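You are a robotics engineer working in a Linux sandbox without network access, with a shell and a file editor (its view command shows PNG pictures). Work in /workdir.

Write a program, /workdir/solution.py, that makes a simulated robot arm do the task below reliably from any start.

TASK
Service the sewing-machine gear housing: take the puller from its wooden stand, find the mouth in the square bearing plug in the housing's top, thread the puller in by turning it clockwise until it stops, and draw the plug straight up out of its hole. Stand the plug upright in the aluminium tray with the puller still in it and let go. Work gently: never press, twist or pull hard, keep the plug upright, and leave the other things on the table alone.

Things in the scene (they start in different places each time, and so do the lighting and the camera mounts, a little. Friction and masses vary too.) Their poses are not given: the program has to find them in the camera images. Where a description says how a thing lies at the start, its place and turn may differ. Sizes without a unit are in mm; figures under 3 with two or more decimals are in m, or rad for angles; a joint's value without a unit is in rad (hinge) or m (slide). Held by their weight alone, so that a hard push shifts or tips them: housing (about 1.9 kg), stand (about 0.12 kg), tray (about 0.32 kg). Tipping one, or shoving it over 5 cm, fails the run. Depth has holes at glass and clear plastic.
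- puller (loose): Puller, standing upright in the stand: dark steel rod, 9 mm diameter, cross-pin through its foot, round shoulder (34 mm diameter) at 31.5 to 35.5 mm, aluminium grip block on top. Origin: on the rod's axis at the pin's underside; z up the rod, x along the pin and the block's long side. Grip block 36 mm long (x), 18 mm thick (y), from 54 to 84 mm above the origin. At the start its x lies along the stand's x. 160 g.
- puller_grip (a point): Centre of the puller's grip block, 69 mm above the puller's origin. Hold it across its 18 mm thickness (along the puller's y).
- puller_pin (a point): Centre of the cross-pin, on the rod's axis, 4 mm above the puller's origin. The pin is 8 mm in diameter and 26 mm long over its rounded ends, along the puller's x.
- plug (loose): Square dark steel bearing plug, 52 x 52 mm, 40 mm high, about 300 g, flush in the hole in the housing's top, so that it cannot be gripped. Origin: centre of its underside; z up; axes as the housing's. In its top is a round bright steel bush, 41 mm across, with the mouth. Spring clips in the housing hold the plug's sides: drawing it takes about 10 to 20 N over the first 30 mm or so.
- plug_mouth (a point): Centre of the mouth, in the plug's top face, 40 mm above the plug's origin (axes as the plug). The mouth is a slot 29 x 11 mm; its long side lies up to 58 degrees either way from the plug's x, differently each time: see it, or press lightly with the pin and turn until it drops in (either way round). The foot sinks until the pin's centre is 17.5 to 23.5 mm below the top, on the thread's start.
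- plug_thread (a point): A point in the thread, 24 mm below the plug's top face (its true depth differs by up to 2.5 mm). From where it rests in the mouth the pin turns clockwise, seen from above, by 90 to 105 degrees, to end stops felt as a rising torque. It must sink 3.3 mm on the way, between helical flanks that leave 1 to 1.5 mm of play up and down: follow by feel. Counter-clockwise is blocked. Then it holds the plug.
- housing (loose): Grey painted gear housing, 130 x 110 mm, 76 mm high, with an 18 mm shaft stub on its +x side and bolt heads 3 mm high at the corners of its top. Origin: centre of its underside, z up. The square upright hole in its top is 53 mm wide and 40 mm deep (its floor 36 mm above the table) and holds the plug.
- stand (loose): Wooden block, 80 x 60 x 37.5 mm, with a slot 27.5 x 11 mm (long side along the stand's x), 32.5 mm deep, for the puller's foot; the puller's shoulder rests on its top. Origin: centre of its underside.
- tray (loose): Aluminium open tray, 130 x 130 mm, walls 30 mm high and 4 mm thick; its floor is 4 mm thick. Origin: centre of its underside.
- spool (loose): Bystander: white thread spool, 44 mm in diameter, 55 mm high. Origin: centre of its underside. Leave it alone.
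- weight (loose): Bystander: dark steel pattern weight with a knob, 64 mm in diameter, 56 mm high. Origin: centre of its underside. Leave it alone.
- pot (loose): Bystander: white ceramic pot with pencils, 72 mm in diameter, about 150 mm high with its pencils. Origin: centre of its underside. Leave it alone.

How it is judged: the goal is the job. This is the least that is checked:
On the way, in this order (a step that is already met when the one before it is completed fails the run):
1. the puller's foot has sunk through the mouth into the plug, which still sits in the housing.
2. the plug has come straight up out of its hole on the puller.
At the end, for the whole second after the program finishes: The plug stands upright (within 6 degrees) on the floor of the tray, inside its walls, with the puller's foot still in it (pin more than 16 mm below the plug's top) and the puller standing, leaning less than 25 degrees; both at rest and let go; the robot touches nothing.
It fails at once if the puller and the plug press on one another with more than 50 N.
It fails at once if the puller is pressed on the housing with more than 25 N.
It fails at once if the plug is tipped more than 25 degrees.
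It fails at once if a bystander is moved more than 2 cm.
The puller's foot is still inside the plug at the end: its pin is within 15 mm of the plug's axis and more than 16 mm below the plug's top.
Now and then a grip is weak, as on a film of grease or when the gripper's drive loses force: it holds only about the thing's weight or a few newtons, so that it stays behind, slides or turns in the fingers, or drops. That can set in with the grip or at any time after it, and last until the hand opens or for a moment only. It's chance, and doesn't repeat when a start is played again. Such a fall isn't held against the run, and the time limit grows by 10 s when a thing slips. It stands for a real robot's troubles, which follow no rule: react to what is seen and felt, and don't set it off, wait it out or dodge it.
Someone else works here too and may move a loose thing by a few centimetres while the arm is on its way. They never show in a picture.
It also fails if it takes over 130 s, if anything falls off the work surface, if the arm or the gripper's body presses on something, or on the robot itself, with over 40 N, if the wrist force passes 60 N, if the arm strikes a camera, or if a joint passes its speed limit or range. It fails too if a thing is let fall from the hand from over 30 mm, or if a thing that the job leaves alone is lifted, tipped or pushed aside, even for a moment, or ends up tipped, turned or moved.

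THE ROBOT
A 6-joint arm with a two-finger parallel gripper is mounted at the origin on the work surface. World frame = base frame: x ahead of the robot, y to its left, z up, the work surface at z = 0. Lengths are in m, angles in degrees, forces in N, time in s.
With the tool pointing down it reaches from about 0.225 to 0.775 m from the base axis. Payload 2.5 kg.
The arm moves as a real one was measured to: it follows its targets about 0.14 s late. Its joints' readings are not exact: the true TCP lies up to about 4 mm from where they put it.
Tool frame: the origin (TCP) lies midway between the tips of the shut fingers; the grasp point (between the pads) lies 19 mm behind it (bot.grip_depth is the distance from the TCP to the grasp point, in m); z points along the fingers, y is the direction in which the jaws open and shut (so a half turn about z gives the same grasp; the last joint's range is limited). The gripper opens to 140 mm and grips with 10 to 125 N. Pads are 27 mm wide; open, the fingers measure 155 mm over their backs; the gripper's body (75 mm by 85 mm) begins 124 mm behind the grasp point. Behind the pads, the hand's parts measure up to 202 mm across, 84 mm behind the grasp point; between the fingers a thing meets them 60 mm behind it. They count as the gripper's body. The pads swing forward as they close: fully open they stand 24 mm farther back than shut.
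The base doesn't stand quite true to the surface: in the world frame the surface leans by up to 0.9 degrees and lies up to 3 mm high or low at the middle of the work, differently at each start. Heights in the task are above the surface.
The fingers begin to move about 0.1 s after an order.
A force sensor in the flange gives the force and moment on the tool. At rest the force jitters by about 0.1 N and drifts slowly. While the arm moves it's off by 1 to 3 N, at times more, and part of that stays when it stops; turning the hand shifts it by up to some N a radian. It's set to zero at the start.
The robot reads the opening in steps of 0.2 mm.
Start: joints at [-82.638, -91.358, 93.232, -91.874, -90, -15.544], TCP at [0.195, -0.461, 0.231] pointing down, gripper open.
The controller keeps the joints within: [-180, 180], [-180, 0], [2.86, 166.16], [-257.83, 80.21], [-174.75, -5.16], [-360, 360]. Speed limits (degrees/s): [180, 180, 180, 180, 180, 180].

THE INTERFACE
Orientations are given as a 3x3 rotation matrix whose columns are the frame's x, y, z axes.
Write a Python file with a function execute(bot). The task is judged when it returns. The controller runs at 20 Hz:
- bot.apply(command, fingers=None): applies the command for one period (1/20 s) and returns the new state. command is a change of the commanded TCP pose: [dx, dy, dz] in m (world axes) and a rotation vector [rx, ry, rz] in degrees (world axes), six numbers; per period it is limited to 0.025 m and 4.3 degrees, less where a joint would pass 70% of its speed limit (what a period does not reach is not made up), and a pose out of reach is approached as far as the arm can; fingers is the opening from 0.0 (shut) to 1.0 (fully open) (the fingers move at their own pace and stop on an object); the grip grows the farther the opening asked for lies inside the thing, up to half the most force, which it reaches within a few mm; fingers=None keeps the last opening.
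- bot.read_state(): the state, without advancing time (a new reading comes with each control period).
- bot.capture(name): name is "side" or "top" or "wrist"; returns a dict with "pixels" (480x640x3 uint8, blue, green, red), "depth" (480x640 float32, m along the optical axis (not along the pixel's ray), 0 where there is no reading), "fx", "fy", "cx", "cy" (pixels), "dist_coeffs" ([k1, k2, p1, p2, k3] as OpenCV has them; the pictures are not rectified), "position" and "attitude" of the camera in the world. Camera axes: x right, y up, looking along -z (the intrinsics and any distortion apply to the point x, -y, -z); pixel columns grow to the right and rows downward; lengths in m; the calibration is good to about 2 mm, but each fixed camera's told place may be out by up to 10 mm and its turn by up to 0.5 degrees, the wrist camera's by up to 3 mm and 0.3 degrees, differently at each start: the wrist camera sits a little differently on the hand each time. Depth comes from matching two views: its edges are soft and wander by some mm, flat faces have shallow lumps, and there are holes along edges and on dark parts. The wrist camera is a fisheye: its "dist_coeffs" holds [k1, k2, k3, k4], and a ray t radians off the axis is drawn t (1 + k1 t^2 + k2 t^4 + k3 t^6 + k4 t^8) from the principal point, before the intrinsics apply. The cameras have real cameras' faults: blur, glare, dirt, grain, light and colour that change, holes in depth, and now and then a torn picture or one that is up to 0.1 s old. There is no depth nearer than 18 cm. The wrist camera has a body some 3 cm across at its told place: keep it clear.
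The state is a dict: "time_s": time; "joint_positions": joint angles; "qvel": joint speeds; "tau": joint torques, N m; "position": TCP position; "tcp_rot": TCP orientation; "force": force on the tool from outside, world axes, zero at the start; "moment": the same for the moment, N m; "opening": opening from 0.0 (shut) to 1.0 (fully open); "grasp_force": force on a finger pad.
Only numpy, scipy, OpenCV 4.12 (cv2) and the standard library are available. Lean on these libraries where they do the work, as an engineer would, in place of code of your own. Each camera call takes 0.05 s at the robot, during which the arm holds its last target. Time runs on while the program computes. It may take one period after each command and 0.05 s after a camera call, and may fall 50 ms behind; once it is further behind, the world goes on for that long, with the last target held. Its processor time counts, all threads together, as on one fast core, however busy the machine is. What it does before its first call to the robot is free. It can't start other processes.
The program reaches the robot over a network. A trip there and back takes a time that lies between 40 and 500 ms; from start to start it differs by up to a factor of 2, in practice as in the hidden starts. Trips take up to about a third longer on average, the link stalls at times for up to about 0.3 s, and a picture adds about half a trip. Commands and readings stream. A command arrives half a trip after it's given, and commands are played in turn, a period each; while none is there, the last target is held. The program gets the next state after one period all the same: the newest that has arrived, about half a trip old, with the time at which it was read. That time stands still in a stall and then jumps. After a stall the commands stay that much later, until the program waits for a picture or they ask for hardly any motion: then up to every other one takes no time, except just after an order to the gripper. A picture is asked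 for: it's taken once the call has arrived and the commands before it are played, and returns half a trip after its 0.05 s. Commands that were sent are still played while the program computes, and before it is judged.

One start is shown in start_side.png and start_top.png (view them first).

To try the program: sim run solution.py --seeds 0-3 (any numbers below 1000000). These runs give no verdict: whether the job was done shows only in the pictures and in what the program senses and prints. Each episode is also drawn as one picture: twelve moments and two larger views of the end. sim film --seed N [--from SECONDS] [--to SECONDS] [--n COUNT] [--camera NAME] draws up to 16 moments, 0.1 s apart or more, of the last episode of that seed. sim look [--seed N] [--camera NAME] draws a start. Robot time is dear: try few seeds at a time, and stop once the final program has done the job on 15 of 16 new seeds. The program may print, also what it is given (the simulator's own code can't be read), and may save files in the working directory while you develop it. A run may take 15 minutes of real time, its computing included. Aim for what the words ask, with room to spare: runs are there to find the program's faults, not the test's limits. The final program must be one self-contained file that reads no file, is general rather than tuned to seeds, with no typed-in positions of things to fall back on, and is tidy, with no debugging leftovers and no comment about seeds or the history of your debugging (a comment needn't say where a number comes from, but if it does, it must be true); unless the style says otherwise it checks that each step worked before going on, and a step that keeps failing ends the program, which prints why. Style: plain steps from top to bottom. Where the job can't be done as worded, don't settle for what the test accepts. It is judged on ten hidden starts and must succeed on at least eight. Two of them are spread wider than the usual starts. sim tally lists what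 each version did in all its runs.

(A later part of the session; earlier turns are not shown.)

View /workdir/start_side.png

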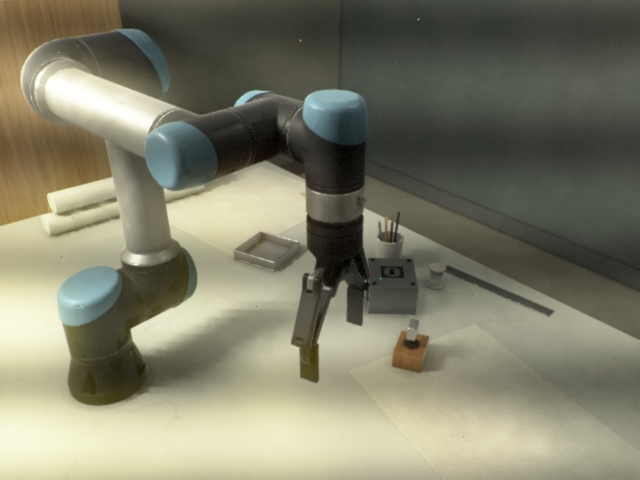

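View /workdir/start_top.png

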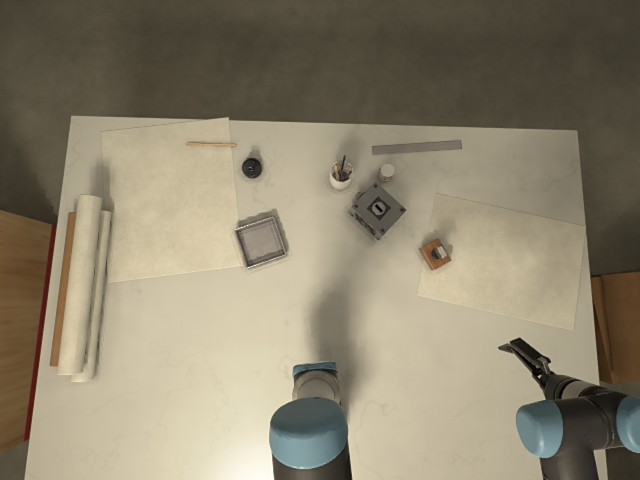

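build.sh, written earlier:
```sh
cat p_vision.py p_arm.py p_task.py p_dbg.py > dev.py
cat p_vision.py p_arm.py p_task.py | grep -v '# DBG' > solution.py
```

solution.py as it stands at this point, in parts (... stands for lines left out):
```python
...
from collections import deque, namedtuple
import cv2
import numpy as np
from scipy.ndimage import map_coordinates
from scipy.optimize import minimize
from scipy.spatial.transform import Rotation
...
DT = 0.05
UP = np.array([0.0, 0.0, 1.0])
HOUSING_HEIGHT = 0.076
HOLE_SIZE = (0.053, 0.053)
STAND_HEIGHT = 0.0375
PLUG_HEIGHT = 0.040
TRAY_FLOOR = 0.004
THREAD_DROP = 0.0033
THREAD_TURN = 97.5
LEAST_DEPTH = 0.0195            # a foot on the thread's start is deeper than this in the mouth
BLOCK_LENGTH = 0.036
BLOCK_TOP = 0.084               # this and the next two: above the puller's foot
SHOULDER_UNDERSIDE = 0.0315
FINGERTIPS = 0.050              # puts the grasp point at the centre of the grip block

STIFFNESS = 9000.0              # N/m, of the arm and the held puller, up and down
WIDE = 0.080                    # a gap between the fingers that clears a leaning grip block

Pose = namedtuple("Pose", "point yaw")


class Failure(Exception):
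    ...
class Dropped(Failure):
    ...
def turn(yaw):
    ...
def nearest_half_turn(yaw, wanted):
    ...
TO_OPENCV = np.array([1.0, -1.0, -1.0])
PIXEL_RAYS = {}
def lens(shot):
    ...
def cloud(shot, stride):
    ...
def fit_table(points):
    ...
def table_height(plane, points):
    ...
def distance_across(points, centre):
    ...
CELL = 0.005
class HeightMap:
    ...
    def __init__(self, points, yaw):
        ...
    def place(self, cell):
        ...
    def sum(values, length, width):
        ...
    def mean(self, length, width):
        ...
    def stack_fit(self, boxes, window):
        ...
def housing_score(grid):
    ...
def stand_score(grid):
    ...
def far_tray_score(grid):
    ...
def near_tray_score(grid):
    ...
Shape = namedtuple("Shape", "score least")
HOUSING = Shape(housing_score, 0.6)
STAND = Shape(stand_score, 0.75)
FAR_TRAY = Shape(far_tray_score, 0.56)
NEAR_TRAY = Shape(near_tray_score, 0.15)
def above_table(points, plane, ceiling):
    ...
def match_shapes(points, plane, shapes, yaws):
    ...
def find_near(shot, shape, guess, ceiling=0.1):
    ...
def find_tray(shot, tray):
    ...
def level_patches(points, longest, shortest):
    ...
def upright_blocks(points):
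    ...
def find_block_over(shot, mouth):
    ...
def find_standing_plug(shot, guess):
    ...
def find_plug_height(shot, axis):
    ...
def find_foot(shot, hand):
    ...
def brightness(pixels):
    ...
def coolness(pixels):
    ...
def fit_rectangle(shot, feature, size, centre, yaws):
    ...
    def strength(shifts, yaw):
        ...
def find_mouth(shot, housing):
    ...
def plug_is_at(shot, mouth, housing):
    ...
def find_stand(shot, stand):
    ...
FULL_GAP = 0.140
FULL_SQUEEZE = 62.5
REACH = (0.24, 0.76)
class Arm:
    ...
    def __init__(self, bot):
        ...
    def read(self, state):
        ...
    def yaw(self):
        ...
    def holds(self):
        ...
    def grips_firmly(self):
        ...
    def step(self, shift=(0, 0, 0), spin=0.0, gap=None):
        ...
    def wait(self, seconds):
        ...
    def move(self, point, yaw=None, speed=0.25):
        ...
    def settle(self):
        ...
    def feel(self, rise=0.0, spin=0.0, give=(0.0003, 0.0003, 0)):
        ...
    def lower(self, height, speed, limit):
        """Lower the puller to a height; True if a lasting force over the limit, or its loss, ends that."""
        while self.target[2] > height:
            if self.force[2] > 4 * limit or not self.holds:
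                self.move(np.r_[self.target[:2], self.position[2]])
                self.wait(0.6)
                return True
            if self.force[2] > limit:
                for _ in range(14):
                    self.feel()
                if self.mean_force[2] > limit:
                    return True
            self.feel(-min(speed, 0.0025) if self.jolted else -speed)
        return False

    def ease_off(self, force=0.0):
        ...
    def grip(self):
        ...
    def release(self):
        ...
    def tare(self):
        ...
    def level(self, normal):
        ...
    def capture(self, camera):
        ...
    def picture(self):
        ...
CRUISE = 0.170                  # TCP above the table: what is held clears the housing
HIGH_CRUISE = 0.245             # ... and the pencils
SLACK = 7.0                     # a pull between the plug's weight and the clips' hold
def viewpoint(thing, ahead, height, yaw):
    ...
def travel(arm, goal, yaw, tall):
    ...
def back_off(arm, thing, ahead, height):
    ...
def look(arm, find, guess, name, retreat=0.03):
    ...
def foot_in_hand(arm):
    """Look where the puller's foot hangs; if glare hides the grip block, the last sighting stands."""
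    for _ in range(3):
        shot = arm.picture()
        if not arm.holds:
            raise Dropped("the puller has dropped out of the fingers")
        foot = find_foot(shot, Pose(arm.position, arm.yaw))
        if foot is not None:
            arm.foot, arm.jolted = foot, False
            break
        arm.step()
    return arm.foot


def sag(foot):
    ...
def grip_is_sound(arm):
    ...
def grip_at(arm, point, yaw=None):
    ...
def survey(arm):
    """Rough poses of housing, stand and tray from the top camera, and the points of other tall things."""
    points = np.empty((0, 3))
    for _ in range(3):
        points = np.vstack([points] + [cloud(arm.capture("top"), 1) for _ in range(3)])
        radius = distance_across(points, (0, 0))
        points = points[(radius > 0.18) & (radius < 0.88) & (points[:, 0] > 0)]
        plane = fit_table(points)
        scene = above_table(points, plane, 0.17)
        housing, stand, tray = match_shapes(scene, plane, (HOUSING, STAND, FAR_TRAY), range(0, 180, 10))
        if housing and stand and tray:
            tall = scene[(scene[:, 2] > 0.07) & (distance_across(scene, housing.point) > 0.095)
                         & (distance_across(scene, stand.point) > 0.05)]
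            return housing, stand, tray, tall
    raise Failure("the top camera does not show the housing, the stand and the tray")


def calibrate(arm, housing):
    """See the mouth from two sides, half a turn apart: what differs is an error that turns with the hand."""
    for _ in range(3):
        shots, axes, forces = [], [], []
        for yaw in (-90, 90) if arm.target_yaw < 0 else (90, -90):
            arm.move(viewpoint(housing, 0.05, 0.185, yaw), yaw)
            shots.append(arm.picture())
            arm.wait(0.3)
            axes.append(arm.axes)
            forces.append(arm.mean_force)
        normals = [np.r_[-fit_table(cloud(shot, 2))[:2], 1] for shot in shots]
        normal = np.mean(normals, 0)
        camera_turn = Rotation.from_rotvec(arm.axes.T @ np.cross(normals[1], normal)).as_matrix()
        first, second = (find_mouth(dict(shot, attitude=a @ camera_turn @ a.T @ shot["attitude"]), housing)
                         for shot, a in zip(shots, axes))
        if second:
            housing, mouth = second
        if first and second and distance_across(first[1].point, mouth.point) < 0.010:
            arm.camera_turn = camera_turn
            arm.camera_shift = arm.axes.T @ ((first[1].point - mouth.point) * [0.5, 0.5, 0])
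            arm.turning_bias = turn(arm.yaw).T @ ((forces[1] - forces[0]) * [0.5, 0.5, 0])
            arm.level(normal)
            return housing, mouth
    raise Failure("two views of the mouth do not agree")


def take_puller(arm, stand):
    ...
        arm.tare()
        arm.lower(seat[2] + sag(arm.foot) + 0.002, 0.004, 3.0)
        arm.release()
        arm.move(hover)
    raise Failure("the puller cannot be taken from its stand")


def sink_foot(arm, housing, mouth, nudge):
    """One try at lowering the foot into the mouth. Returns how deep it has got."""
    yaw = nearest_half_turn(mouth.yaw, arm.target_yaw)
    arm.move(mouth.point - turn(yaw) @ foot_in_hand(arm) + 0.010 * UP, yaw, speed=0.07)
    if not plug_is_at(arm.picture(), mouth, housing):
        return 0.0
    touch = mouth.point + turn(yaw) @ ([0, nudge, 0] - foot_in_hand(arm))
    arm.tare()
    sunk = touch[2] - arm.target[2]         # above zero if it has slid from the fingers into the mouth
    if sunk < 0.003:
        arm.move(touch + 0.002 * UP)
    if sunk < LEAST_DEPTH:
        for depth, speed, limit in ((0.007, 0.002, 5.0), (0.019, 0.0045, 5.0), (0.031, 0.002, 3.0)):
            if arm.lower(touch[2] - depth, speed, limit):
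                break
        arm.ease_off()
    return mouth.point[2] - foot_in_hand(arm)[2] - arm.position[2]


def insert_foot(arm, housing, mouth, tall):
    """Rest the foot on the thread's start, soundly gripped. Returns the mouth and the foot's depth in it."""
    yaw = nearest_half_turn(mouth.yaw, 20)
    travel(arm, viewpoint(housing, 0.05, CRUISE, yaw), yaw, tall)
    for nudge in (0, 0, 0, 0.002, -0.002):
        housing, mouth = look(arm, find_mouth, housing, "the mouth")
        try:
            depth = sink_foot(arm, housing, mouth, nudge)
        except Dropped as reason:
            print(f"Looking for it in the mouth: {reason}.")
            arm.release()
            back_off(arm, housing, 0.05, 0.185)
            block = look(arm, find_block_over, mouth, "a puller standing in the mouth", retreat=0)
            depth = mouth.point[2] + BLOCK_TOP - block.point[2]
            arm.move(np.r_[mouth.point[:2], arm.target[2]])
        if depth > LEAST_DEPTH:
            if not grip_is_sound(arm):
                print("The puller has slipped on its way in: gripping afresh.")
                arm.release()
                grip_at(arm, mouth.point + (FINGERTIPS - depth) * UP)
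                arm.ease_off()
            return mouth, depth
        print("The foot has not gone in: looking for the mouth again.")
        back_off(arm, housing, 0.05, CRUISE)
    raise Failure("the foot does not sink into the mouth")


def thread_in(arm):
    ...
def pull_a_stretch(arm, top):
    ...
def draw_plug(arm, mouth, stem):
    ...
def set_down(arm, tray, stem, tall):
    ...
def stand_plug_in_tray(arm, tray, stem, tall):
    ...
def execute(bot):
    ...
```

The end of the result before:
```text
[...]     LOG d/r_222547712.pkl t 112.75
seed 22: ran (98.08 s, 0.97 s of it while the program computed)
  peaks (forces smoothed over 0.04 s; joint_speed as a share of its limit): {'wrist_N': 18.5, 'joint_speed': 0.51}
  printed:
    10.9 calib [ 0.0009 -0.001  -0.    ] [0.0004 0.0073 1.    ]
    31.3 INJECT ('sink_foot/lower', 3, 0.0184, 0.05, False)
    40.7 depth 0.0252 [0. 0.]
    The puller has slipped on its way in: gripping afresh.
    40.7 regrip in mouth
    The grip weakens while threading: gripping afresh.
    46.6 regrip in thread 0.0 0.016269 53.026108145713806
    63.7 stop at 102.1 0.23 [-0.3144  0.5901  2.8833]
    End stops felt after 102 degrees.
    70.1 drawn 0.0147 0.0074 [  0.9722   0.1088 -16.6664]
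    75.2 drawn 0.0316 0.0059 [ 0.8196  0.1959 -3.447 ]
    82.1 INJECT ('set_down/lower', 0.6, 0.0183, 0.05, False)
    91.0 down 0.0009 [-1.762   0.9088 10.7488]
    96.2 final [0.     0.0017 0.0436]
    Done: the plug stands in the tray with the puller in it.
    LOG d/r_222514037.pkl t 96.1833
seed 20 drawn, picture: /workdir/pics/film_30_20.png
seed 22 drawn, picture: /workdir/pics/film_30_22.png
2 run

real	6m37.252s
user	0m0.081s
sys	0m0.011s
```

```bash
cd /workdir; python3 - <<'E'
def rep(s,a,b):
    assert a in s,a
    return s.replace(a,b)
s=open('p_task.py').read()
s=rep(s,'''    for _ in range(3):
        shots, axes''','''    for ahead in (0.05, 0.09, 0.02):
        shots, axes''')
s=rep(s,"viewpoint(housing, 0.05, 0.185, yaw)","viewpoint(housing, ahead, 0.185, yaw)")
s=rep(s,"def sink_foot(arm, housing, mouth, nudge):","def sink_foot(arm, housing, mouth, nudge, unmoved):")
s=rep(s,"if not plug_is_at(arm.picture(), mouth, housing):","if not (unmoved or plug_is_at(arm.picture(), mouth, housing)):")
s=rep(s,'''    for nudge in (0, 0, 0, 0.002, -0.002):
        housing, mouth = look(arm, find_mouth, housing, "the mouth")
''','''    tried_at = None
    for nudge in (0, 0, 0.002, -0.002, 0):
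        housing, mouth = look(arm, find_mouth, housing, "the mouth")
        unmoved = tried_at is not None and distance_across(mouth.point, tried_at) < 0.002
        tried_at = mouth.point
''')
s=rep(s,"= sink_foot(arm, housing, mouth, nudge)","= sink_foot(arm, housing, mouth, nudge, unmoved)")
s=rep(s,'''    """Lower the puller to a height; True if a lasting force over the limit, or its loss, ends that."""''','''    """Lower the puller to a height; True if it is stopped by a force over the limit, or is lost."""''')
open('p_task.py','w').write(s)
s=open('p_vision.py').read()
s=rep(s,"# N/m, of the arm and the held puller, up and down","# N/m, roughly, when the held puller's pin presses on the thread")
open('p_vision.py','w').write(s)
E
sh build.sh; grep -n -i -E 'dbg|say\(|seed|open\(' solution.py; sed -n '1,/--- the arm/p' solution.py; time sim run solution.py --seeds 100-103
```

```text
"""Draw the bearing plug out of the gear housing with the puller and stand it in the tray.

Units are m, degrees, N and s. A yaw is the heading of a frame's x axis, seen from above.
"""
from collections import deque, namedtuple

import cv2
import numpy as np
from scipy.ndimage import map_coordinates
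from scipy.optimize import minimize
from scipy.spatial.transform import Rotation

cv2.setNumThreads(1)

DT = 0.05
UP = np.array([0.0, 0.0, 1.0])

HOUSING_HEIGHT = 0.076
HOLE_SIZE = (0.053, 0.053)
STAND_HEIGHT = 0.0375
PLUG_HEIGHT = 0.040
TRAY_FLOOR = 0.004
THREAD_DROP = 0.0033
THREAD_TURN = 97.5
LEAST_DEPTH = 0.0195            # a foot on the thread's start is deeper than this in the mouth
BLOCK_LENGTH = 0.036
BLOCK_TOP = 0.084               # this and the next two: above the puller's foot
SHOULDER_UNDERSIDE = 0.0315
FINGERTIPS = 0.050              # puts the grasp point at the centre of the grip block

STIFFNESS = 9000.0              # N/m, of the arm and the held puller, up and down
WIDE = 0.080                    # a gap between the fingers that clears a leaning grip block

Pose = namedtuple("Pose", "point yaw")


class Failure(Exception):
    """A step could not be done."""


class Dropped(Failure):
    """The puller is no longer between the fingers."""


def turn(yaw):
    c, s = np.cos(np.radians(yaw)), np.sin(np.radians(yaw))
    return np.array([[c, -s, 0], [s, c, 0], [0, 0, 1]])


def nearest_half_turn(yaw, wanted):
    return wanted + (yaw - wanted + 90) % 180 - 90


# ---------------------------------------------------------------- camera geometry

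TO_OPENCV = np.array([1.0, -1.0, -1.0])
PIXEL_RAYS = {}


def lens(shot):
    matrix = np.array([[shot["fx"], 0, shot["cx"]], [0, shot["fy"], shot["cy"]], [0, 0, 1]])
    return matrix, np.asarray(shot["dist_coeffs"], float)


def cloud(shot, stride):
    """The points in space of all pixels that have a depth."""
    key = (shot["fx"], stride)
    if key not in PIXEL_RAYS:
        v, u = np.mgrid[0:480:stride, 0:640:stride]
        pixels = np.stack([u, v], -1).astype(np.float32).reshape(-1, 1, 2)
        model = cv2.fisheye if len(shot["dist_coeffs"]) == 4 else cv2
        rays = model.undistortPoints(pixels, *lens(shot))[:, 0]
        PIXEL_RAYS[key] = np.c_[rays, np.ones(len(rays))] * TO_OPENCV
    depth = shot["depth"][::stride, ::stride].ravel()
    local = PIXEL_RAYS[key][depth > 0] * depth[depth > 0, None]
    return np.einsum("ij,nj->ni", shot["attitude"], local) + shot["position"]


def fit_table(points):
    """The table's plane as (a, b, c) of z = a x + b y + c."""
    points = points[::len(points) // 8000 + 1]
    design = np.c_[points[:, :2], np.ones(len(points))]
    plane = np.zeros(3)
    for band in (0.03, 0.012, 0.006, 0.003):
        near = np.abs(points[:, 2] - design @ plane) < band
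        plane = np.linalg.lstsq(design[near], points[near, 2], rcond=None)[0]
    return plane


def table_height(plane, points):
    return plane[0] * points[..., 0] + plane[1] * points[..., 1] + plane[2]


def distance_across(points, centre):
    return np.hypot(points[..., 0] - centre[0], points[..., 1] - centre[1])


# ---------------------------------------------------------------- finding things by their shape

CELL = 0.005


class HeightMap:
    """Heights above the table on a grid turned by yaw, with sums over a box about each cell."""

    def __init__(self, points, yaw):
        self.axes = turn(yaw)[:2, :2]
        x, y = (points[:, 0] * a + points[:, 1] * b for a, b in self.axes.T)
        self.corner = np.array([x.min(), y.min()])
        i, j = (((a - a.min()) / CELL).astype(int) for a in (x, y))
        rows, columns = i.max() + 1, j.max() + 1
        count, total = (
            cv2.GaussianBlur(np.bincount(i * columns + j, weights, rows * columns)
                             .reshape(rows, columns).astype(np.float32), (3, 3), 0.6)
            for weights in (None, points[:, 2]))
        self.known = (count > 0.15).astype(np.float32)
        self.height = self.known * total / np.maximum(count, 0.15)

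    def place(self, cell):
        return np.r_[self.axes @ (self.corner + (np.array(cell) + 0.5) * CELL), 0]

    @staticmethod
    def sum(values, length, width):
        size = [2 * int(side / CELL / 2) + 1 for side in (width, length)]
        return cv2.boxFilter(values, -1, size, normalize=False, borderType=cv2.BORDER_CONSTANT)

    def mean(self, length, width):
        return self.sum(self.height, length, width) / (self.sum(self.known, length, width) + 3)

    def stack_fit(self, boxes, window):
        """Near 1 where stacked boxes (length, width, top) explain the heights in a window."""
        overlap, energy, below = 0, 1e-9, 0
        for length, width, top in boxes:
            overlap = overlap + (top - below) * self.sum(self.height, length, width)
            energy = energy + (top ** 2 - below ** 2) * self.sum(self.known, length, width)
            below = top
        explained = 2 * overlap - self.sum(self.height ** 2, *window)
        return explained / np.maximum(energy, 0.7 * energy.max())


def housing_score(grid):
    return grid.stack_fit([(0.132, 0.112, HOUSING_HEIGHT)], (0.155, 0.135))


def stand_score(grid):
    return grid.stack_fit([(0.082, 0.062, STAND_HEIGHT), (0.035, 0.015, 0.085)], (0.105, 0.085))


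def far_tray_score(grid):
    """From afar the walls show as four faint ridges; tall things among them count against it."""
    ridges = []
    for axis, strip in enumerate((grid.mean(0.015, 0.115), grid.mean(0.115, 0.015))):
        for side in (-1, 1):
            inside, near, far, outside = (np.roll(strip, side * cells, axis) for cells in (8, 12, 13, 17))
            ground = (inside + np.minimum(outside, inside)) / 2
            ridges.append(np.minimum(((near + far) / 2 - ground) / 0.006, 1))
    floor_seen = grid.sum(grid.known, 0.095, 0.095) > 0.4 * (0.095 / CELL) ** 2
    tall_cells = grid.sum((grid.height > 0.033).astype(np.float32), 0.135, 0.135)
    return floor_seen * (np.mean(ridges, 0) + np.min(ridges, 0)) / 2 - 0.05 * tall_cells


def near_tray_score(grid):
    """From close by the tray's floor shows above the table, so a part of the tray is enough."""
    votes = grid.known * np.sign(grid.height - TRAY_FLOOR / 2)
    walls = (grid.height > 0.012).astype(np.float32)
    cells = (grid.sum(votes, 0.125, 0.125) + grid.sum(votes, 0.145, 0.145)) / 2
    return (cells - 2 * grid.sum(walls, 0.112, 0.112)) * (CELL / 0.130) ** 2


Shape = namedtuple("Shape", "score least")
HOUSING = Shape(housing_score, 0.6)
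STAND = Shape(stand_score, 0.75)
FAR_TRAY = Shape(far_tray_score, 0.56)
NEAR_TRAY = Shape(near_tray_score, 0.15)


def above_table(points, plane, ceiling):
    """The points below a ceiling, with their heights above the table for z."""
    points = np.c_[points[:, :2], points[:, 2] - table_height(plane, points)]
    return points[(points[:, 2] > -0.012) & (points[:, 2] < ceiling)]


def match_shapes(points, plane, shapes, yaws):
    """For each shape the pose of its underside's centre, or None if it is not there."""
    poses, best = [None] * len(shapes), [shape.least for shape in shapes]
    if len(points) < 500:
        return poses
    for yaw in yaws:
        grid = HeightMap(points, yaw)
        for k, shape in enumerate(shapes):
            score = shape.score(grid)
            cell = np.unravel_index(np.argmax(score), score.shape)
            if score[cell] > best[k]:
                point = grid.place(cell)
                poses[k], best[k] = Pose(point + table_height(plane, point) * UP, yaw), score[cell]
    return poses


def find_near(shot, shape, guess, ceiling=0.1):
    """Find a shape in a wrist picture, within a hand's breadth of where it was last seen."""
    points = cloud(shot, 2)
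    plane = fit_table(points)
    near = above_table(points[distance_across(points, guess.point) < 0.17], plane, ceiling)
    return match_shapes(near, plane, [shape], guess.yaw + np.arange(-45, 46, 5))[0]


def find_tray(shot, tray):
    return find_near(shot, NEAR_TRAY, tray, ceiling=0.036)


def level_patches(points, longest, shortest):
    """Poses of the connected patches among the points whose sides lie in the given ranges."""
    if len(points) == 0:
        return []
    cells = ((points[:, :2] - points[:, :2].min(0)) / 0.002).astype(int)
    taken = np.zeros(cells.max(0) + 1, np.uint8)
    taken[tuple(cells.T)] = 1
    labels = cv2.connectedComponents(taken)[1][tuple(cells.T)]
    patches = []
    for label in np.flatnonzero(np.bincount(labels) > 200):
        lump = points[labels == label]
        face = lump[lump[:, 2] > np.percentile(lump[:, 2], 92) - 0.008]
        centre, sides, yaw = cv2.minAreaRect(np.float32(face[:, :2] * 1000))
        centre, sides = np.array(centre) / 1000, np.array(sides) / 1000
        if longest[0] < max(sides) < longest[1] and shortest[0] < min(sides) < shortest[1]:
            patches.append(Pose(np.r_[centre, np.median(face[:, 2])], yaw + 90 * (sides[0] < sides[1])))
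    return patches


def upright_blocks(points):
    return level_patches(points, (0.030, 0.044), (0.012, 0.027))


def find_block_over(shot, mouth):
    """The top of the grip block of a puller whose foot has sunk into the mouth, or None."""
    points = cloud(shot, 1)
    near = points[(distance_across(points, mouth.point) < 0.05) & (points[:, 2] > mouth.point[2] + 0.04)
                  & (points[:, 2] < mouth.point[2] + 0.09)]
    return next((block for block in upright_blocks(near)
                 if block.point[2] - BLOCK_TOP < mouth.point[2] - LEAST_DEPTH), None)


def find_standing_plug(shot, guess):
    """The centre of the top of an upright plug with the puller standing in it, and the puller's yaw."""
    points = cloud(shot, 1)
    plane = fit_table(points)
    points = above_table(points[distance_across(points, guess.point) < 0.2], plane, 0.18)
    for block in upright_blocks(points[points[:, 2] > 0.083]):
        near = points[(distance_across(points, block.point) < 0.065)
                      & (np.abs(block.point[2] - 0.055 - points[:, 2]) < 0.006)]
        for top in level_patches(near, (0.045, 0.064), (0.038, 0.060)):
            return Pose(top.point + table_height(plane, top.point) * UP, block.yaw)
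    return None


def find_plug_height(shot, axis):
    """The height of the plug's top beside the puller's shoulder, or None."""
    points = cloud(shot, 2)
    across = distance_across(points, axis)
    ring = points[(across > 0.019) & (across < 0.025) & (points[:, 2] < axis[2]), 2]
    return np.median(ring) if len(ring) > 30 else None


def find_foot(shot, hand):
    """The puller's foot, from the TCP along the hand's heading, as the grip block shows it; or None."""
    points = np.einsum("nj,ji->ni", cloud(shot, 1) - hand.point, turn(hand.yaw))
    x, _, z = points[np.all(np.abs(points) < (0.045, 0.005, 0.060), axis=1)].T
    middle = (np.abs(x) < 0.013) & (z > -0.005)
    if middle.sum() < 150:
        return None
    slope, top = 0.0, np.median(z[middle])
    for band in (0.006, 0.002):
        face = middle & (np.abs(z - top - slope * x) < band)
        if face.sum() < 100:
            return None
        slope, top = np.polyfit(x[face], z[face], 1)
    pitch = np.arctan(slope) if abs(slope) > 0.03 else 0.0      # less is lost in the depth's lumps
    along, down = np.array([np.cos(pitch), 0, np.sin(pitch)]), np.array([np.sin(pitch), 0, -np.cos(pitch)])
    section = np.c_[x, np.zeros_like(x), z - top]
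    end = section[np.abs(section @ down - 0.015) < 0.007] @ along
    off_centre = np.median(end) - BLOCK_LENGTH / 2 if len(end) > 30 else 0.0
    if abs(off_centre) < 0.0015:                                # less is lost in the depth's soft edges
        off_centre = 0.0
    return top * UP + off_centre * along + BLOCK_TOP * down


# ---------------------------------------------------------------- fitting edges in wrist pictures

def brightness(pixels):
    return np.log(pixels.mean(2) + 10)


def coolness(pixels):
    return np.log(pixels[..., 0] + 10) - np.log(pixels[..., 2] + 10)


def fit_rectangle(shot, feature, size, centre, yaws):
    """Pose of a level rectangle near centre, across whose outline the feature rises outward."""
    pitch, reach = 0.0005, 24
    half = int(np.hypot(*size) / 2 / pitch) + reach + 6
    plan = np.mgrid[-half:half + 1, -half:half + 1, 0:1].reshape(3, -1).T * pitch + centre
    local = np.einsum("nj,ji->ni", plan - shot["position"], shot["attitude"]) * TO_OPENCV
    pixels = cv2.fisheye.distortPoints((local[:, :2] / local[:, 2:])[:, None], *lens(shot))
    pixels = pixels.reshape(2 * half + 1, 2 * half + 1, 2).astype(np.float32)
    view = cv2.remap(shot["pixels"], pixels, None, cv2.INTER_LINEAR).astype(np.float32)
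    slopes = np.array(np.gradient(cv2.GaussianBlur(feature(view), (0, 0), 1.2)))
    # Compressed, so that glints don't outweigh edges dimmed by dirt on the lens.
    slopes /= np.sqrt(np.hypot(*slopes) + 0.005)

    outline, normals = [], []
    for normal in np.array([[1, 0], [0, 1], [-1, 0], [0, -1]]):
        along = np.linspace(-0.85, 0.85, int(abs(normal[::-1] @ size) / 0.0012))
        outline += [(normal + a * normal[::-1]) * size / 2 / pitch for a in along]
        normals += [normal] * len(along)
    outline, normals = np.transpose(outline), np.transpose(normals)

    def strength(shifts, yaw):
        axes = turn(yaw)[:2, :2]
        at = half + shifts[:, :, None] + (axes @ outline)[:, None]
        return sum(map_coordinates(slope, at, order=1) * normal
                   for slope, normal in zip(slopes, axes @ normals)).mean(1)

    shifts = np.mgrid[-reach:reach + 1:2, -reach:reach + 1:2].reshape(2, -1)
    coarse = np.array([strength(shifts, yaw) for yaw in yaws])
    i, j = np.unravel_index(np.argmax(coarse), coarse.shape)
    start = np.r_[shifts[:, j], yaws[i]].astype(float)
    fine = minimize(lambda q: -strength(q[:2, None], q[2])[0], start, method="Nelder-Mead",
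                    options={"initial_simplex": start + np.eye(4, 3), "xatol": 0.05})
    return Pose(centre + np.r_[fine.x[:2] * pitch, 0], fine.x[2]) if -fine.fun > 0.06 else None


def find_mouth(shot, housing):
    """The housing and its mouth, if the slot is seen in the middle of the plug's square."""
    housing = find_near(shot, HOUSING, housing)
    if housing is None:
        return None
    top = housing.point + HOUSING_HEIGHT * UP
    plug = fit_rectangle(shot, brightness, HOLE_SIZE, top, housing.yaw + np.arange(-8, 9, 2))
    slot = plug and fit_rectangle(shot, brightness, (0.029, 0.011), plug.point, np.arange(0, 180, 5))
    if slot is None or distance_across(slot.point, plug.point) > 0.0015:
        return None
    return (Pose(plug.point - HOUSING_HEIGHT * UP, plug.yaw),
            Pose((slot.point + plug.point) / 2, slot.yaw))


def plug_is_at(shot, mouth, housing):
    """Whether the edges of the plug that the puller leaves in view are still in their place."""
    plug = fit_rectangle(shot, brightness, HOLE_SIZE, mouth.point, [housing.yaw])
    return plug is not None and distance_across(plug.point, mouth.point) < 0.004


def find_stand(shot, stand):
    stand = find_near(shot, STAND, stand)
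    top = stand and fit_rectangle(shot, coolness, (0.080, 0.060), stand.point + STAND_HEIGHT * UP,
                                  stand.yaw + np.arange(-14, 15, 2))
    return top and Pose(top.point - STAND_HEIGHT * UP, top.yaw)


# ---------------------------------------------------------------- the arm
seed 100: ran (89.97 s, 0.88 s of it while the program computed)
  peaks (forces smoothed over 0.04 s; joint_speed as a share of its limit): {'wrist_N': 14.61, 'joint_speed': 0.46}
  printed:
    End stops felt after 103 degrees.
    Done: the plug stands in the tray with the puller in it.
seed 101: ran (84.38 s, 0.83 s of it while the program computed)
  peaks (forces smoothed over 0.04 s; joint_speed as a share of its limit): {'wrist_N': 17.3, 'joint_speed': 0.47}
  printed:
    End stops felt after 103 degrees.
    Done: the plug stands in the tray with the puller in it.
seed 102: ran (90.79 s, 1.1 s of it while the program computed)
  peaks (forces smoothed over 0.04 s; joint_speed as a share of its limit): {'wrist_N': 14.88, 'joint_speed': 0.53}; upsets: ['tray was moved 26 mm at 70.2 s']
  printed:
    End stops felt after 103 degrees.
    Done: the plug stands in the tray with the puller in it.
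seed 103: ran (86.67 s, 0.92 s of it while the program computed)
  peaks (forces smoothed over 0.04 s; joint_speed as a share of its limit): {'wrist_N': 18.04, 'joint_speed': 0.47}; upsets: ['tray was moved 18 mm at 67.1 s']
  printed:
    End stops felt after 103 degrees.
    Done: the plug stands in the tray with the puller in it.
seed 100 drawn, picture: /workdir/pics/film_34_100.png
seed 101 drawn, picture: /workdir/pics/film_34_101.png
seed 102 drawn, picture: /workdir/pics/film_34_102.png
seed 103 drawn, picture: /workdir/pics/film_34_103.png
4 run
Traceback (most recent call last):
  File "<stdin>", line 20, in <module>
  File "<stdin>", line 2, in rep
AssertionError:     """Lower the puller to a height; True if a lasting force over the limit, or its loss, ends that."""

real	4m40.585s
user	0m0.073s
sys	0m0.021s
```

```bash
cd /workdir; set -e; python3 - <<'E'
def rep(s,a,b):
    assert a in s,a
    return s.replace(a,b)
s=open('p_task.py').read()
s=rep(s,'''    for _ in range(3):
        shots, axes''','''    for ahead in (0.05, 0.09, 0.02):
        shots, axes''')
s=rep(s,"viewpoint(housing, 0.05, 0.185, yaw)","viewpoint(housing, ahead, 0.185, yaw)")
s=rep(s,"def sink_foot(arm, housing, mouth, nudge):","def sink_foot(arm, housing, mouth, nudge, unmoved):")
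s=rep(s,"if not plug_is_at(arm.picture(), mouth, housing):","if not (unmoved or plug_is_at(arm.picture(), mouth, housing)):")
s=rep(s,'''    for nudge in (0, 0, 0, 0.002, -0.002):
        housing, mouth = look(arm, find_mouth, housing, "the mouth")
''','''    tried_at = None
    for nudge in (0, 0, 0.002, -0.002, 0):
        housing, mouth = look(arm, find_mouth, housing, "the mouth")
        unmoved = tried_at is not None and distance_across(mouth.point, tried_at) < 0.002
        tried_at = mouth.point
''')
s=rep(s,"= sink_foot(arm, housing, mouth, nudge)","= sink_foot(arm, housing, mouth, nudge, unmoved)")
open('p_task.py','w').write(s)
s=open('p_arm.py').read()
s=rep(s,'''True if a lasting force over the limit, or its loss, ends that."""''','''True if it is stopped by a force over the limit, or is lost."""''')
open('p_arm.py','w').write(s)
s=open('p_vision.py').read()
s=rep(s,"# N/m, of the arm and the held puller, up and down","# N/m, roughly, when the held puller's pin presses on the thread")
open('p_vision.py','w').write(s)
E
sh build.sh; grep -c unmoved solution.py; python3 -c "import solution"; md5sum solution.py; sim run solution.py --seeds 200-203; sim run solution.py --seeds 204-207
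```

```text
4
95e5b06931ca8d436436637bb84cb7ca  solution.py
seed 200: ran (86.47 s, 1.05 s of it while the program computed)
  peaks (forces smoothed over 0.04 s; joint_speed as a share of its limit): {'wrist_N': 18.53, 'joint_speed': 0.52}
  printed:
    End stops felt after 102 degrees.
    Done: the plug stands in the tray with the puller in it.
seed 201: ran (87.19 s, 0.98 s of it while the program computed)
  peaks (forces smoothed over 0.04 s; joint_speed as a share of its limit): {'wrist_N': 17.02, 'joint_speed': 0.47}
  printed:
    End stops felt after 102 degrees.
    Done: the plug stands in the tray with the puller in it.
seed 202: ran (85.65 s, 1.05 s of it while the program computed)
  peaks (forces smoothed over 0.04 s; joint_speed as a share of its limit): {'wrist_N': 18.95, 'joint_speed': 0.47}
  printed:
    End stops felt after 102 degrees.
    Done: the plug stands in the tray with the puller in it.
seed 203: ran (94.87 s, 1.33 s of it while the program computed)
  peaks (forces smoothed over 0.04 s; joint_speed as a share of its limit): {'wrist_N': 17.76, 'joint_speed': 0.48}; upsets: ['tray was moved 23 mm at 74.8 s']
  printed:
    The grip is weak: gripping afresh.
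    End stops felt after 103 degrees.
    Done: the plug stands in the tray with the puller in it.
seed 200 drawn, picture: /workdir/pics/film_38_200.png
seed 201 drawn, picture: /workdir/pics/film_38_201.png
seed 202 drawn, picture: /workdir/pics/film_38_202.png
seed 203 drawn, picture: /workdir/pics/film_38_203.png
4 run
seed 204: ran (93.77 s, 0.89 s of it while the program computed)
  peaks (forces smoothed over 0.04 s; joint_speed as a share of its limit): {'wrist_N': 19.22, 'joint_speed': 0.51}
  printed:
    End stops felt after 103 degrees.
    Done: the plug stands in the tray with the puller in it.
seed 205: ran (97.17 s, 1.08 s of it while the program computed)
  peaks (forces smoothed over 0.04 s; joint_speed as a share of its limit): {'wrist_N': 18.46, 'joint_speed': 0.46}; upsets: ['tray was moved 21 mm at 78.3 s']
  printed:
    The grip is weak: gripping afresh.
    End stops felt after 102 degrees.
    Done: the plug stands in the tray with the puller in it.
seed 206: ran (86.81 s, 1.13 s of it while the program computed)
  peaks (forces smoothed over 0.04 s; joint_speed as a share of its limit): {'wrist_N': 16.0, 'joint_speed': 0.46}; upsets: ['tray was moved 22 mm at 68.0 s']
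  printed:
    End stops felt after 103 degrees.
    Done: the plug stands in the tray with the puller in it.
seed 207: ran (94.24 s, 1.11 s of it while the program computed)
  peaks (forces smoothed over 0.04 s; joint_speed as a share of its limit): {'wrist_N': 19.39, 'joint_speed': 0.47}; upsets: ['tray was moved 16 mm at 73.8 s']
  printed:
    The grip is weak: gripping afresh.
    End stops felt after 103 degrees.
    Done: the plug stands in the tray with the puller in it.
seed 204 drawn, picture: /workdir/pics/film_42_204.png
seed 205 drawn, picture: /workdir/pics/film_42_205.png
seed 206 drawn, picture: /workdir/pics/film_42_206.png
seed 207 drawn, picture: /workdir/pics/film_42_207.png
4 run
```

```bash
cd /workdir; sim run solution.py --seeds 208-211; sim run solution.py --seeds 212-215; python3 -c "
import cv2,glob,numpy as np
I=[]
for s in range(200,216):
    a=cv2.imread(glob.glob(f'pics/film_*_{s}.png')[0])[675:1035,50:550].copy();cv2.putText(a,str(s),(430,25),0,.8,(0,255,255),2);I.append(a)
cv2.imwrite('m.png',np.vstack([np.hstack(I[k:k+4]) for k in range(0,16,4)]))"; sim tally
```

View /workdir/m.png

```text
seed 208: ran (86.13 s, 0.92 s of it while the program computed)
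  peaks (forces smoothed over 0.04 s; joint_speed as a share of its limit): {'wrist_N': 18.43, 'joint_speed': 0.47}
  printed:
    End stops felt after 102 degrees.
    Done: the plug stands in the tray with the puller in it.
seed 209: ran (85.43 s, 0.92 s of it while the program computed)
  peaks (forces smoothed over 0.04 s; joint_speed as a share of its limit): {'wrist_N': 15.47, 'joint_speed': 0.47}
  printed:
    End stops felt after 102 degrees.
    Done: the plug stands in the tray with the puller in it.
seed 210: ran (90.45 s, 1.08 s of it while the program computed)
  peaks (forces smoothed over 0.04 s; joint_speed as a share of its limit): {'wrist_N': 14.82, 'joint_speed': 0.47}; upsets: ['tray was moved 23 mm at 70.8 s']
  printed:
    The grip is weak: gripping afresh.
    End stops felt after 103 degrees.
    Done: the plug stands in the tray with the puller in it.
seed 211: ran (84.03 s, 0.82 s of it while the program computed)
  peaks (forces smoothed over 0.04 s; joint_speed as a share of its limit): {'wrist_N': 19.05, 'joint_speed': 0.47}; upsets: ['tray was moved 22 mm at 66.6 s']
  printed:
    End stops felt after 102 degrees.
    Done: the plug stands in the tray with the puller in it.
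seed 208 drawn, picture: /workdir/pics/film_46_208.png
seed 209 drawn, picture: /workdir/pics/film_46_209.png
seed 210 drawn, picture: /workdir/pics/film_46_210.png
seed 211 drawn, picture: /workdir/pics/film_46_211.png
4 run
seed 212: ran (90.62 s, 0.89 s of it while the program computed)
  peaks (forces smoothed over 0.04 s; joint_speed as a share of its limit): {'wrist_N': 15.84, 'joint_speed': 0.47}
  printed:
    End stops felt after 103 degrees.
    Done: the plug stands in the tray with the puller in it.
seed 213: ran (88.35 s, 0.85 s of it while the program computed)
  peaks (forces smoothed over 0.04 s; joint_speed as a share of its limit): {'wrist_N': 17.34, 'joint_speed': 0.48}
  printed:
    The grip is weak: gripping afresh.
    End stops felt after 102 degrees.
    Done: the plug stands in the tray with the puller in it.
seed 214: ran (88.58 s, 0.98 s of it while the program computed)
  peaks (forces smoothed over 0.04 s; joint_speed as a share of its limit): {'wrist_N': 18.83, 'joint_speed': 0.51}; upsets: ['tray was moved 24 mm at 68.5 s']
  printed:
    End stops felt after 102 degrees.
    Done: the plug stands in the tray with the puller in it.
seed 215: ran (90.44 s, 0.88 s of it while the program computed)
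  peaks (forces smoothed over 0.04 s; joint_speed as a share of its limit): {'wrist_N': 15.39, 'joint_speed': 0.47}; upsets: ['tray was moved 25 mm at 70.2 s']
  printed:
    End stops felt after 103 degrees.
    Done: the plug stands in the tray with the puller in it.
seed 212 drawn, picture: /workdir/pics/film_50_212.png
seed 213 drawn, picture: /workdir/pics/film_50_213.png
seed 214 drawn, picture: /workdir/pics/film_50_214.png
seed 215 drawn, picture: /workdir/pics/film_50_215.png
4 run
version 1, cap.py: 6 runs, on seeds 0-5; peak wrist force 0 N, highest fall 0 mm, largest shift of a thing to be left alone 0 mm
version 2, ex.py: 4 runs, on seeds 6-9; peak wrist force 2 N, highest fall 0 mm, largest shift of a thing to be left alone 0 mm
version 3, ex.py: 2 runs, on seeds 7-8; peak wrist force 17 N, highest fall 2 mm, largest shift of a thing to be left alone 0 mm
version 4, dev.py: 4 runs, on seeds 0-3; peak wrist force 18 N, highest fall 1 mm, largest shift of a thing to be left alone 0 mm
version 5, inj.py: 3 runs, on seeds 10-12; peak wrist force 31 N, highest fall 18 mm, largest shift of a thing to be left alone 0 mm
version 6, inj.py: 3 runs, on seeds 13-15; peak wrist force 18 N, highest fall 72 mm, largest shift of a thing to be left alone 0 mm
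version 7, inj.py: 4 runs, on seeds 16-19; peak wrist force 19 N, highest fall 21 mm, largest shift of a thing to be left alone 0 mm
version 8, inj.py: 2 runs, on seeds 20-21; peak wrist force 60 N, highest fall 1 mm, largest shift of a thing to be left alone 0 mm
version 9, inj.py: 2 runs, on seeds 20,22; peak wrist force 19 N, highest fall 1 mm, largest shift of a thing to be left alone 0 mm
version 10, solution.py: 4 runs, on seeds 100-103; peak wrist force 18 N, highest fall 1 mm, largest shift of a thing to be left alone 0 mm
version 11, solution.py as it stands: 16 runs, on seeds 200-215; peak wrist force 19 N, highest fall 2 mm, largest shift of a thing to be left alone 0 mm
```

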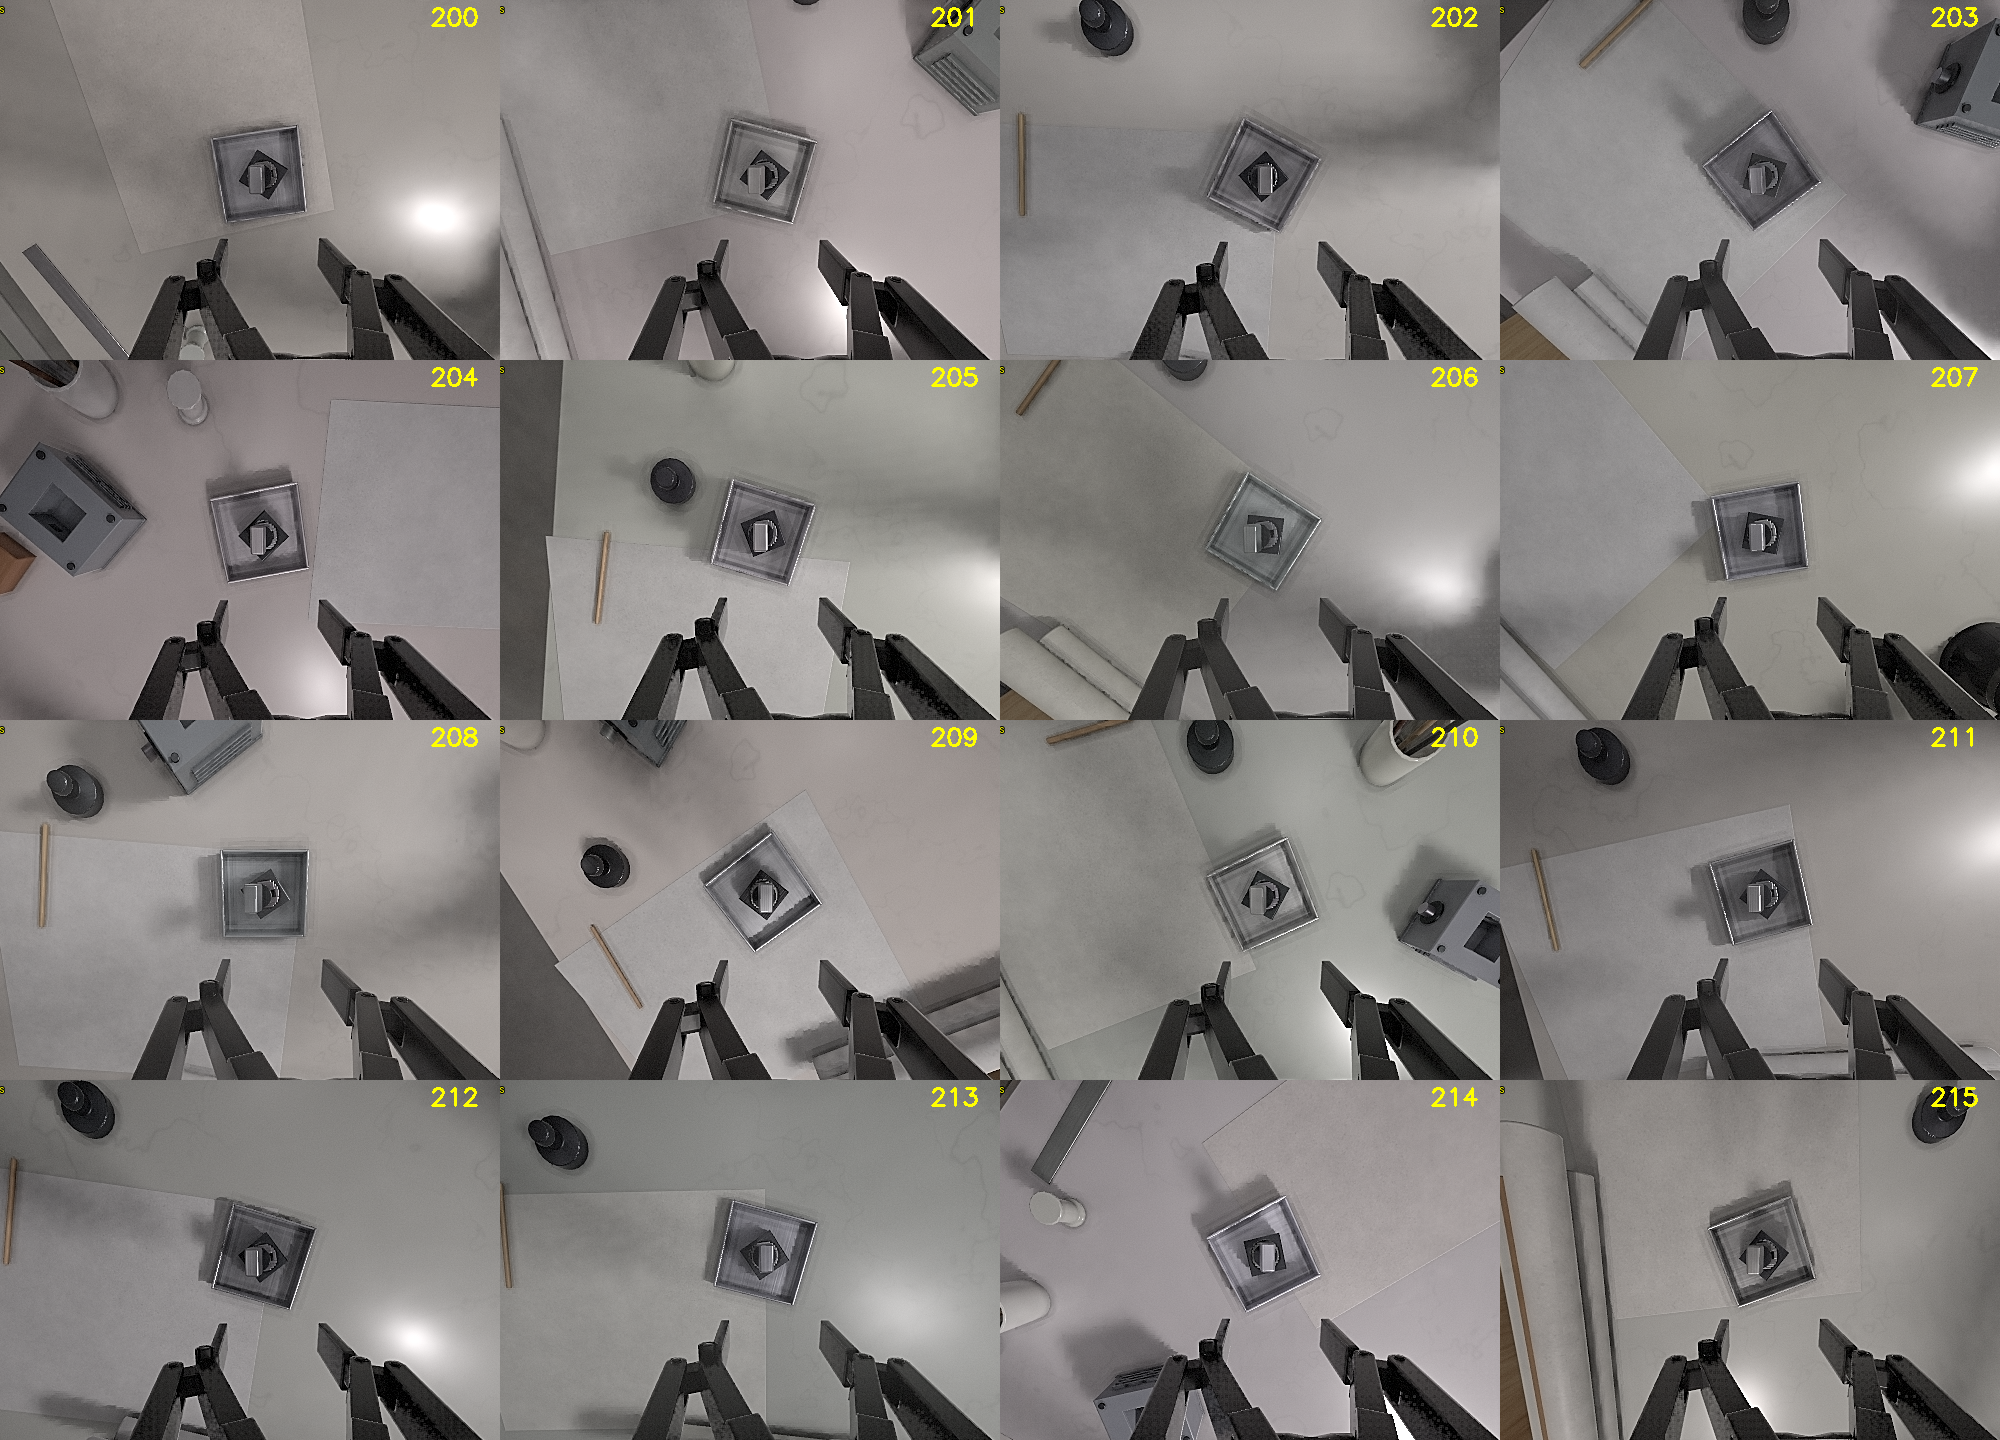

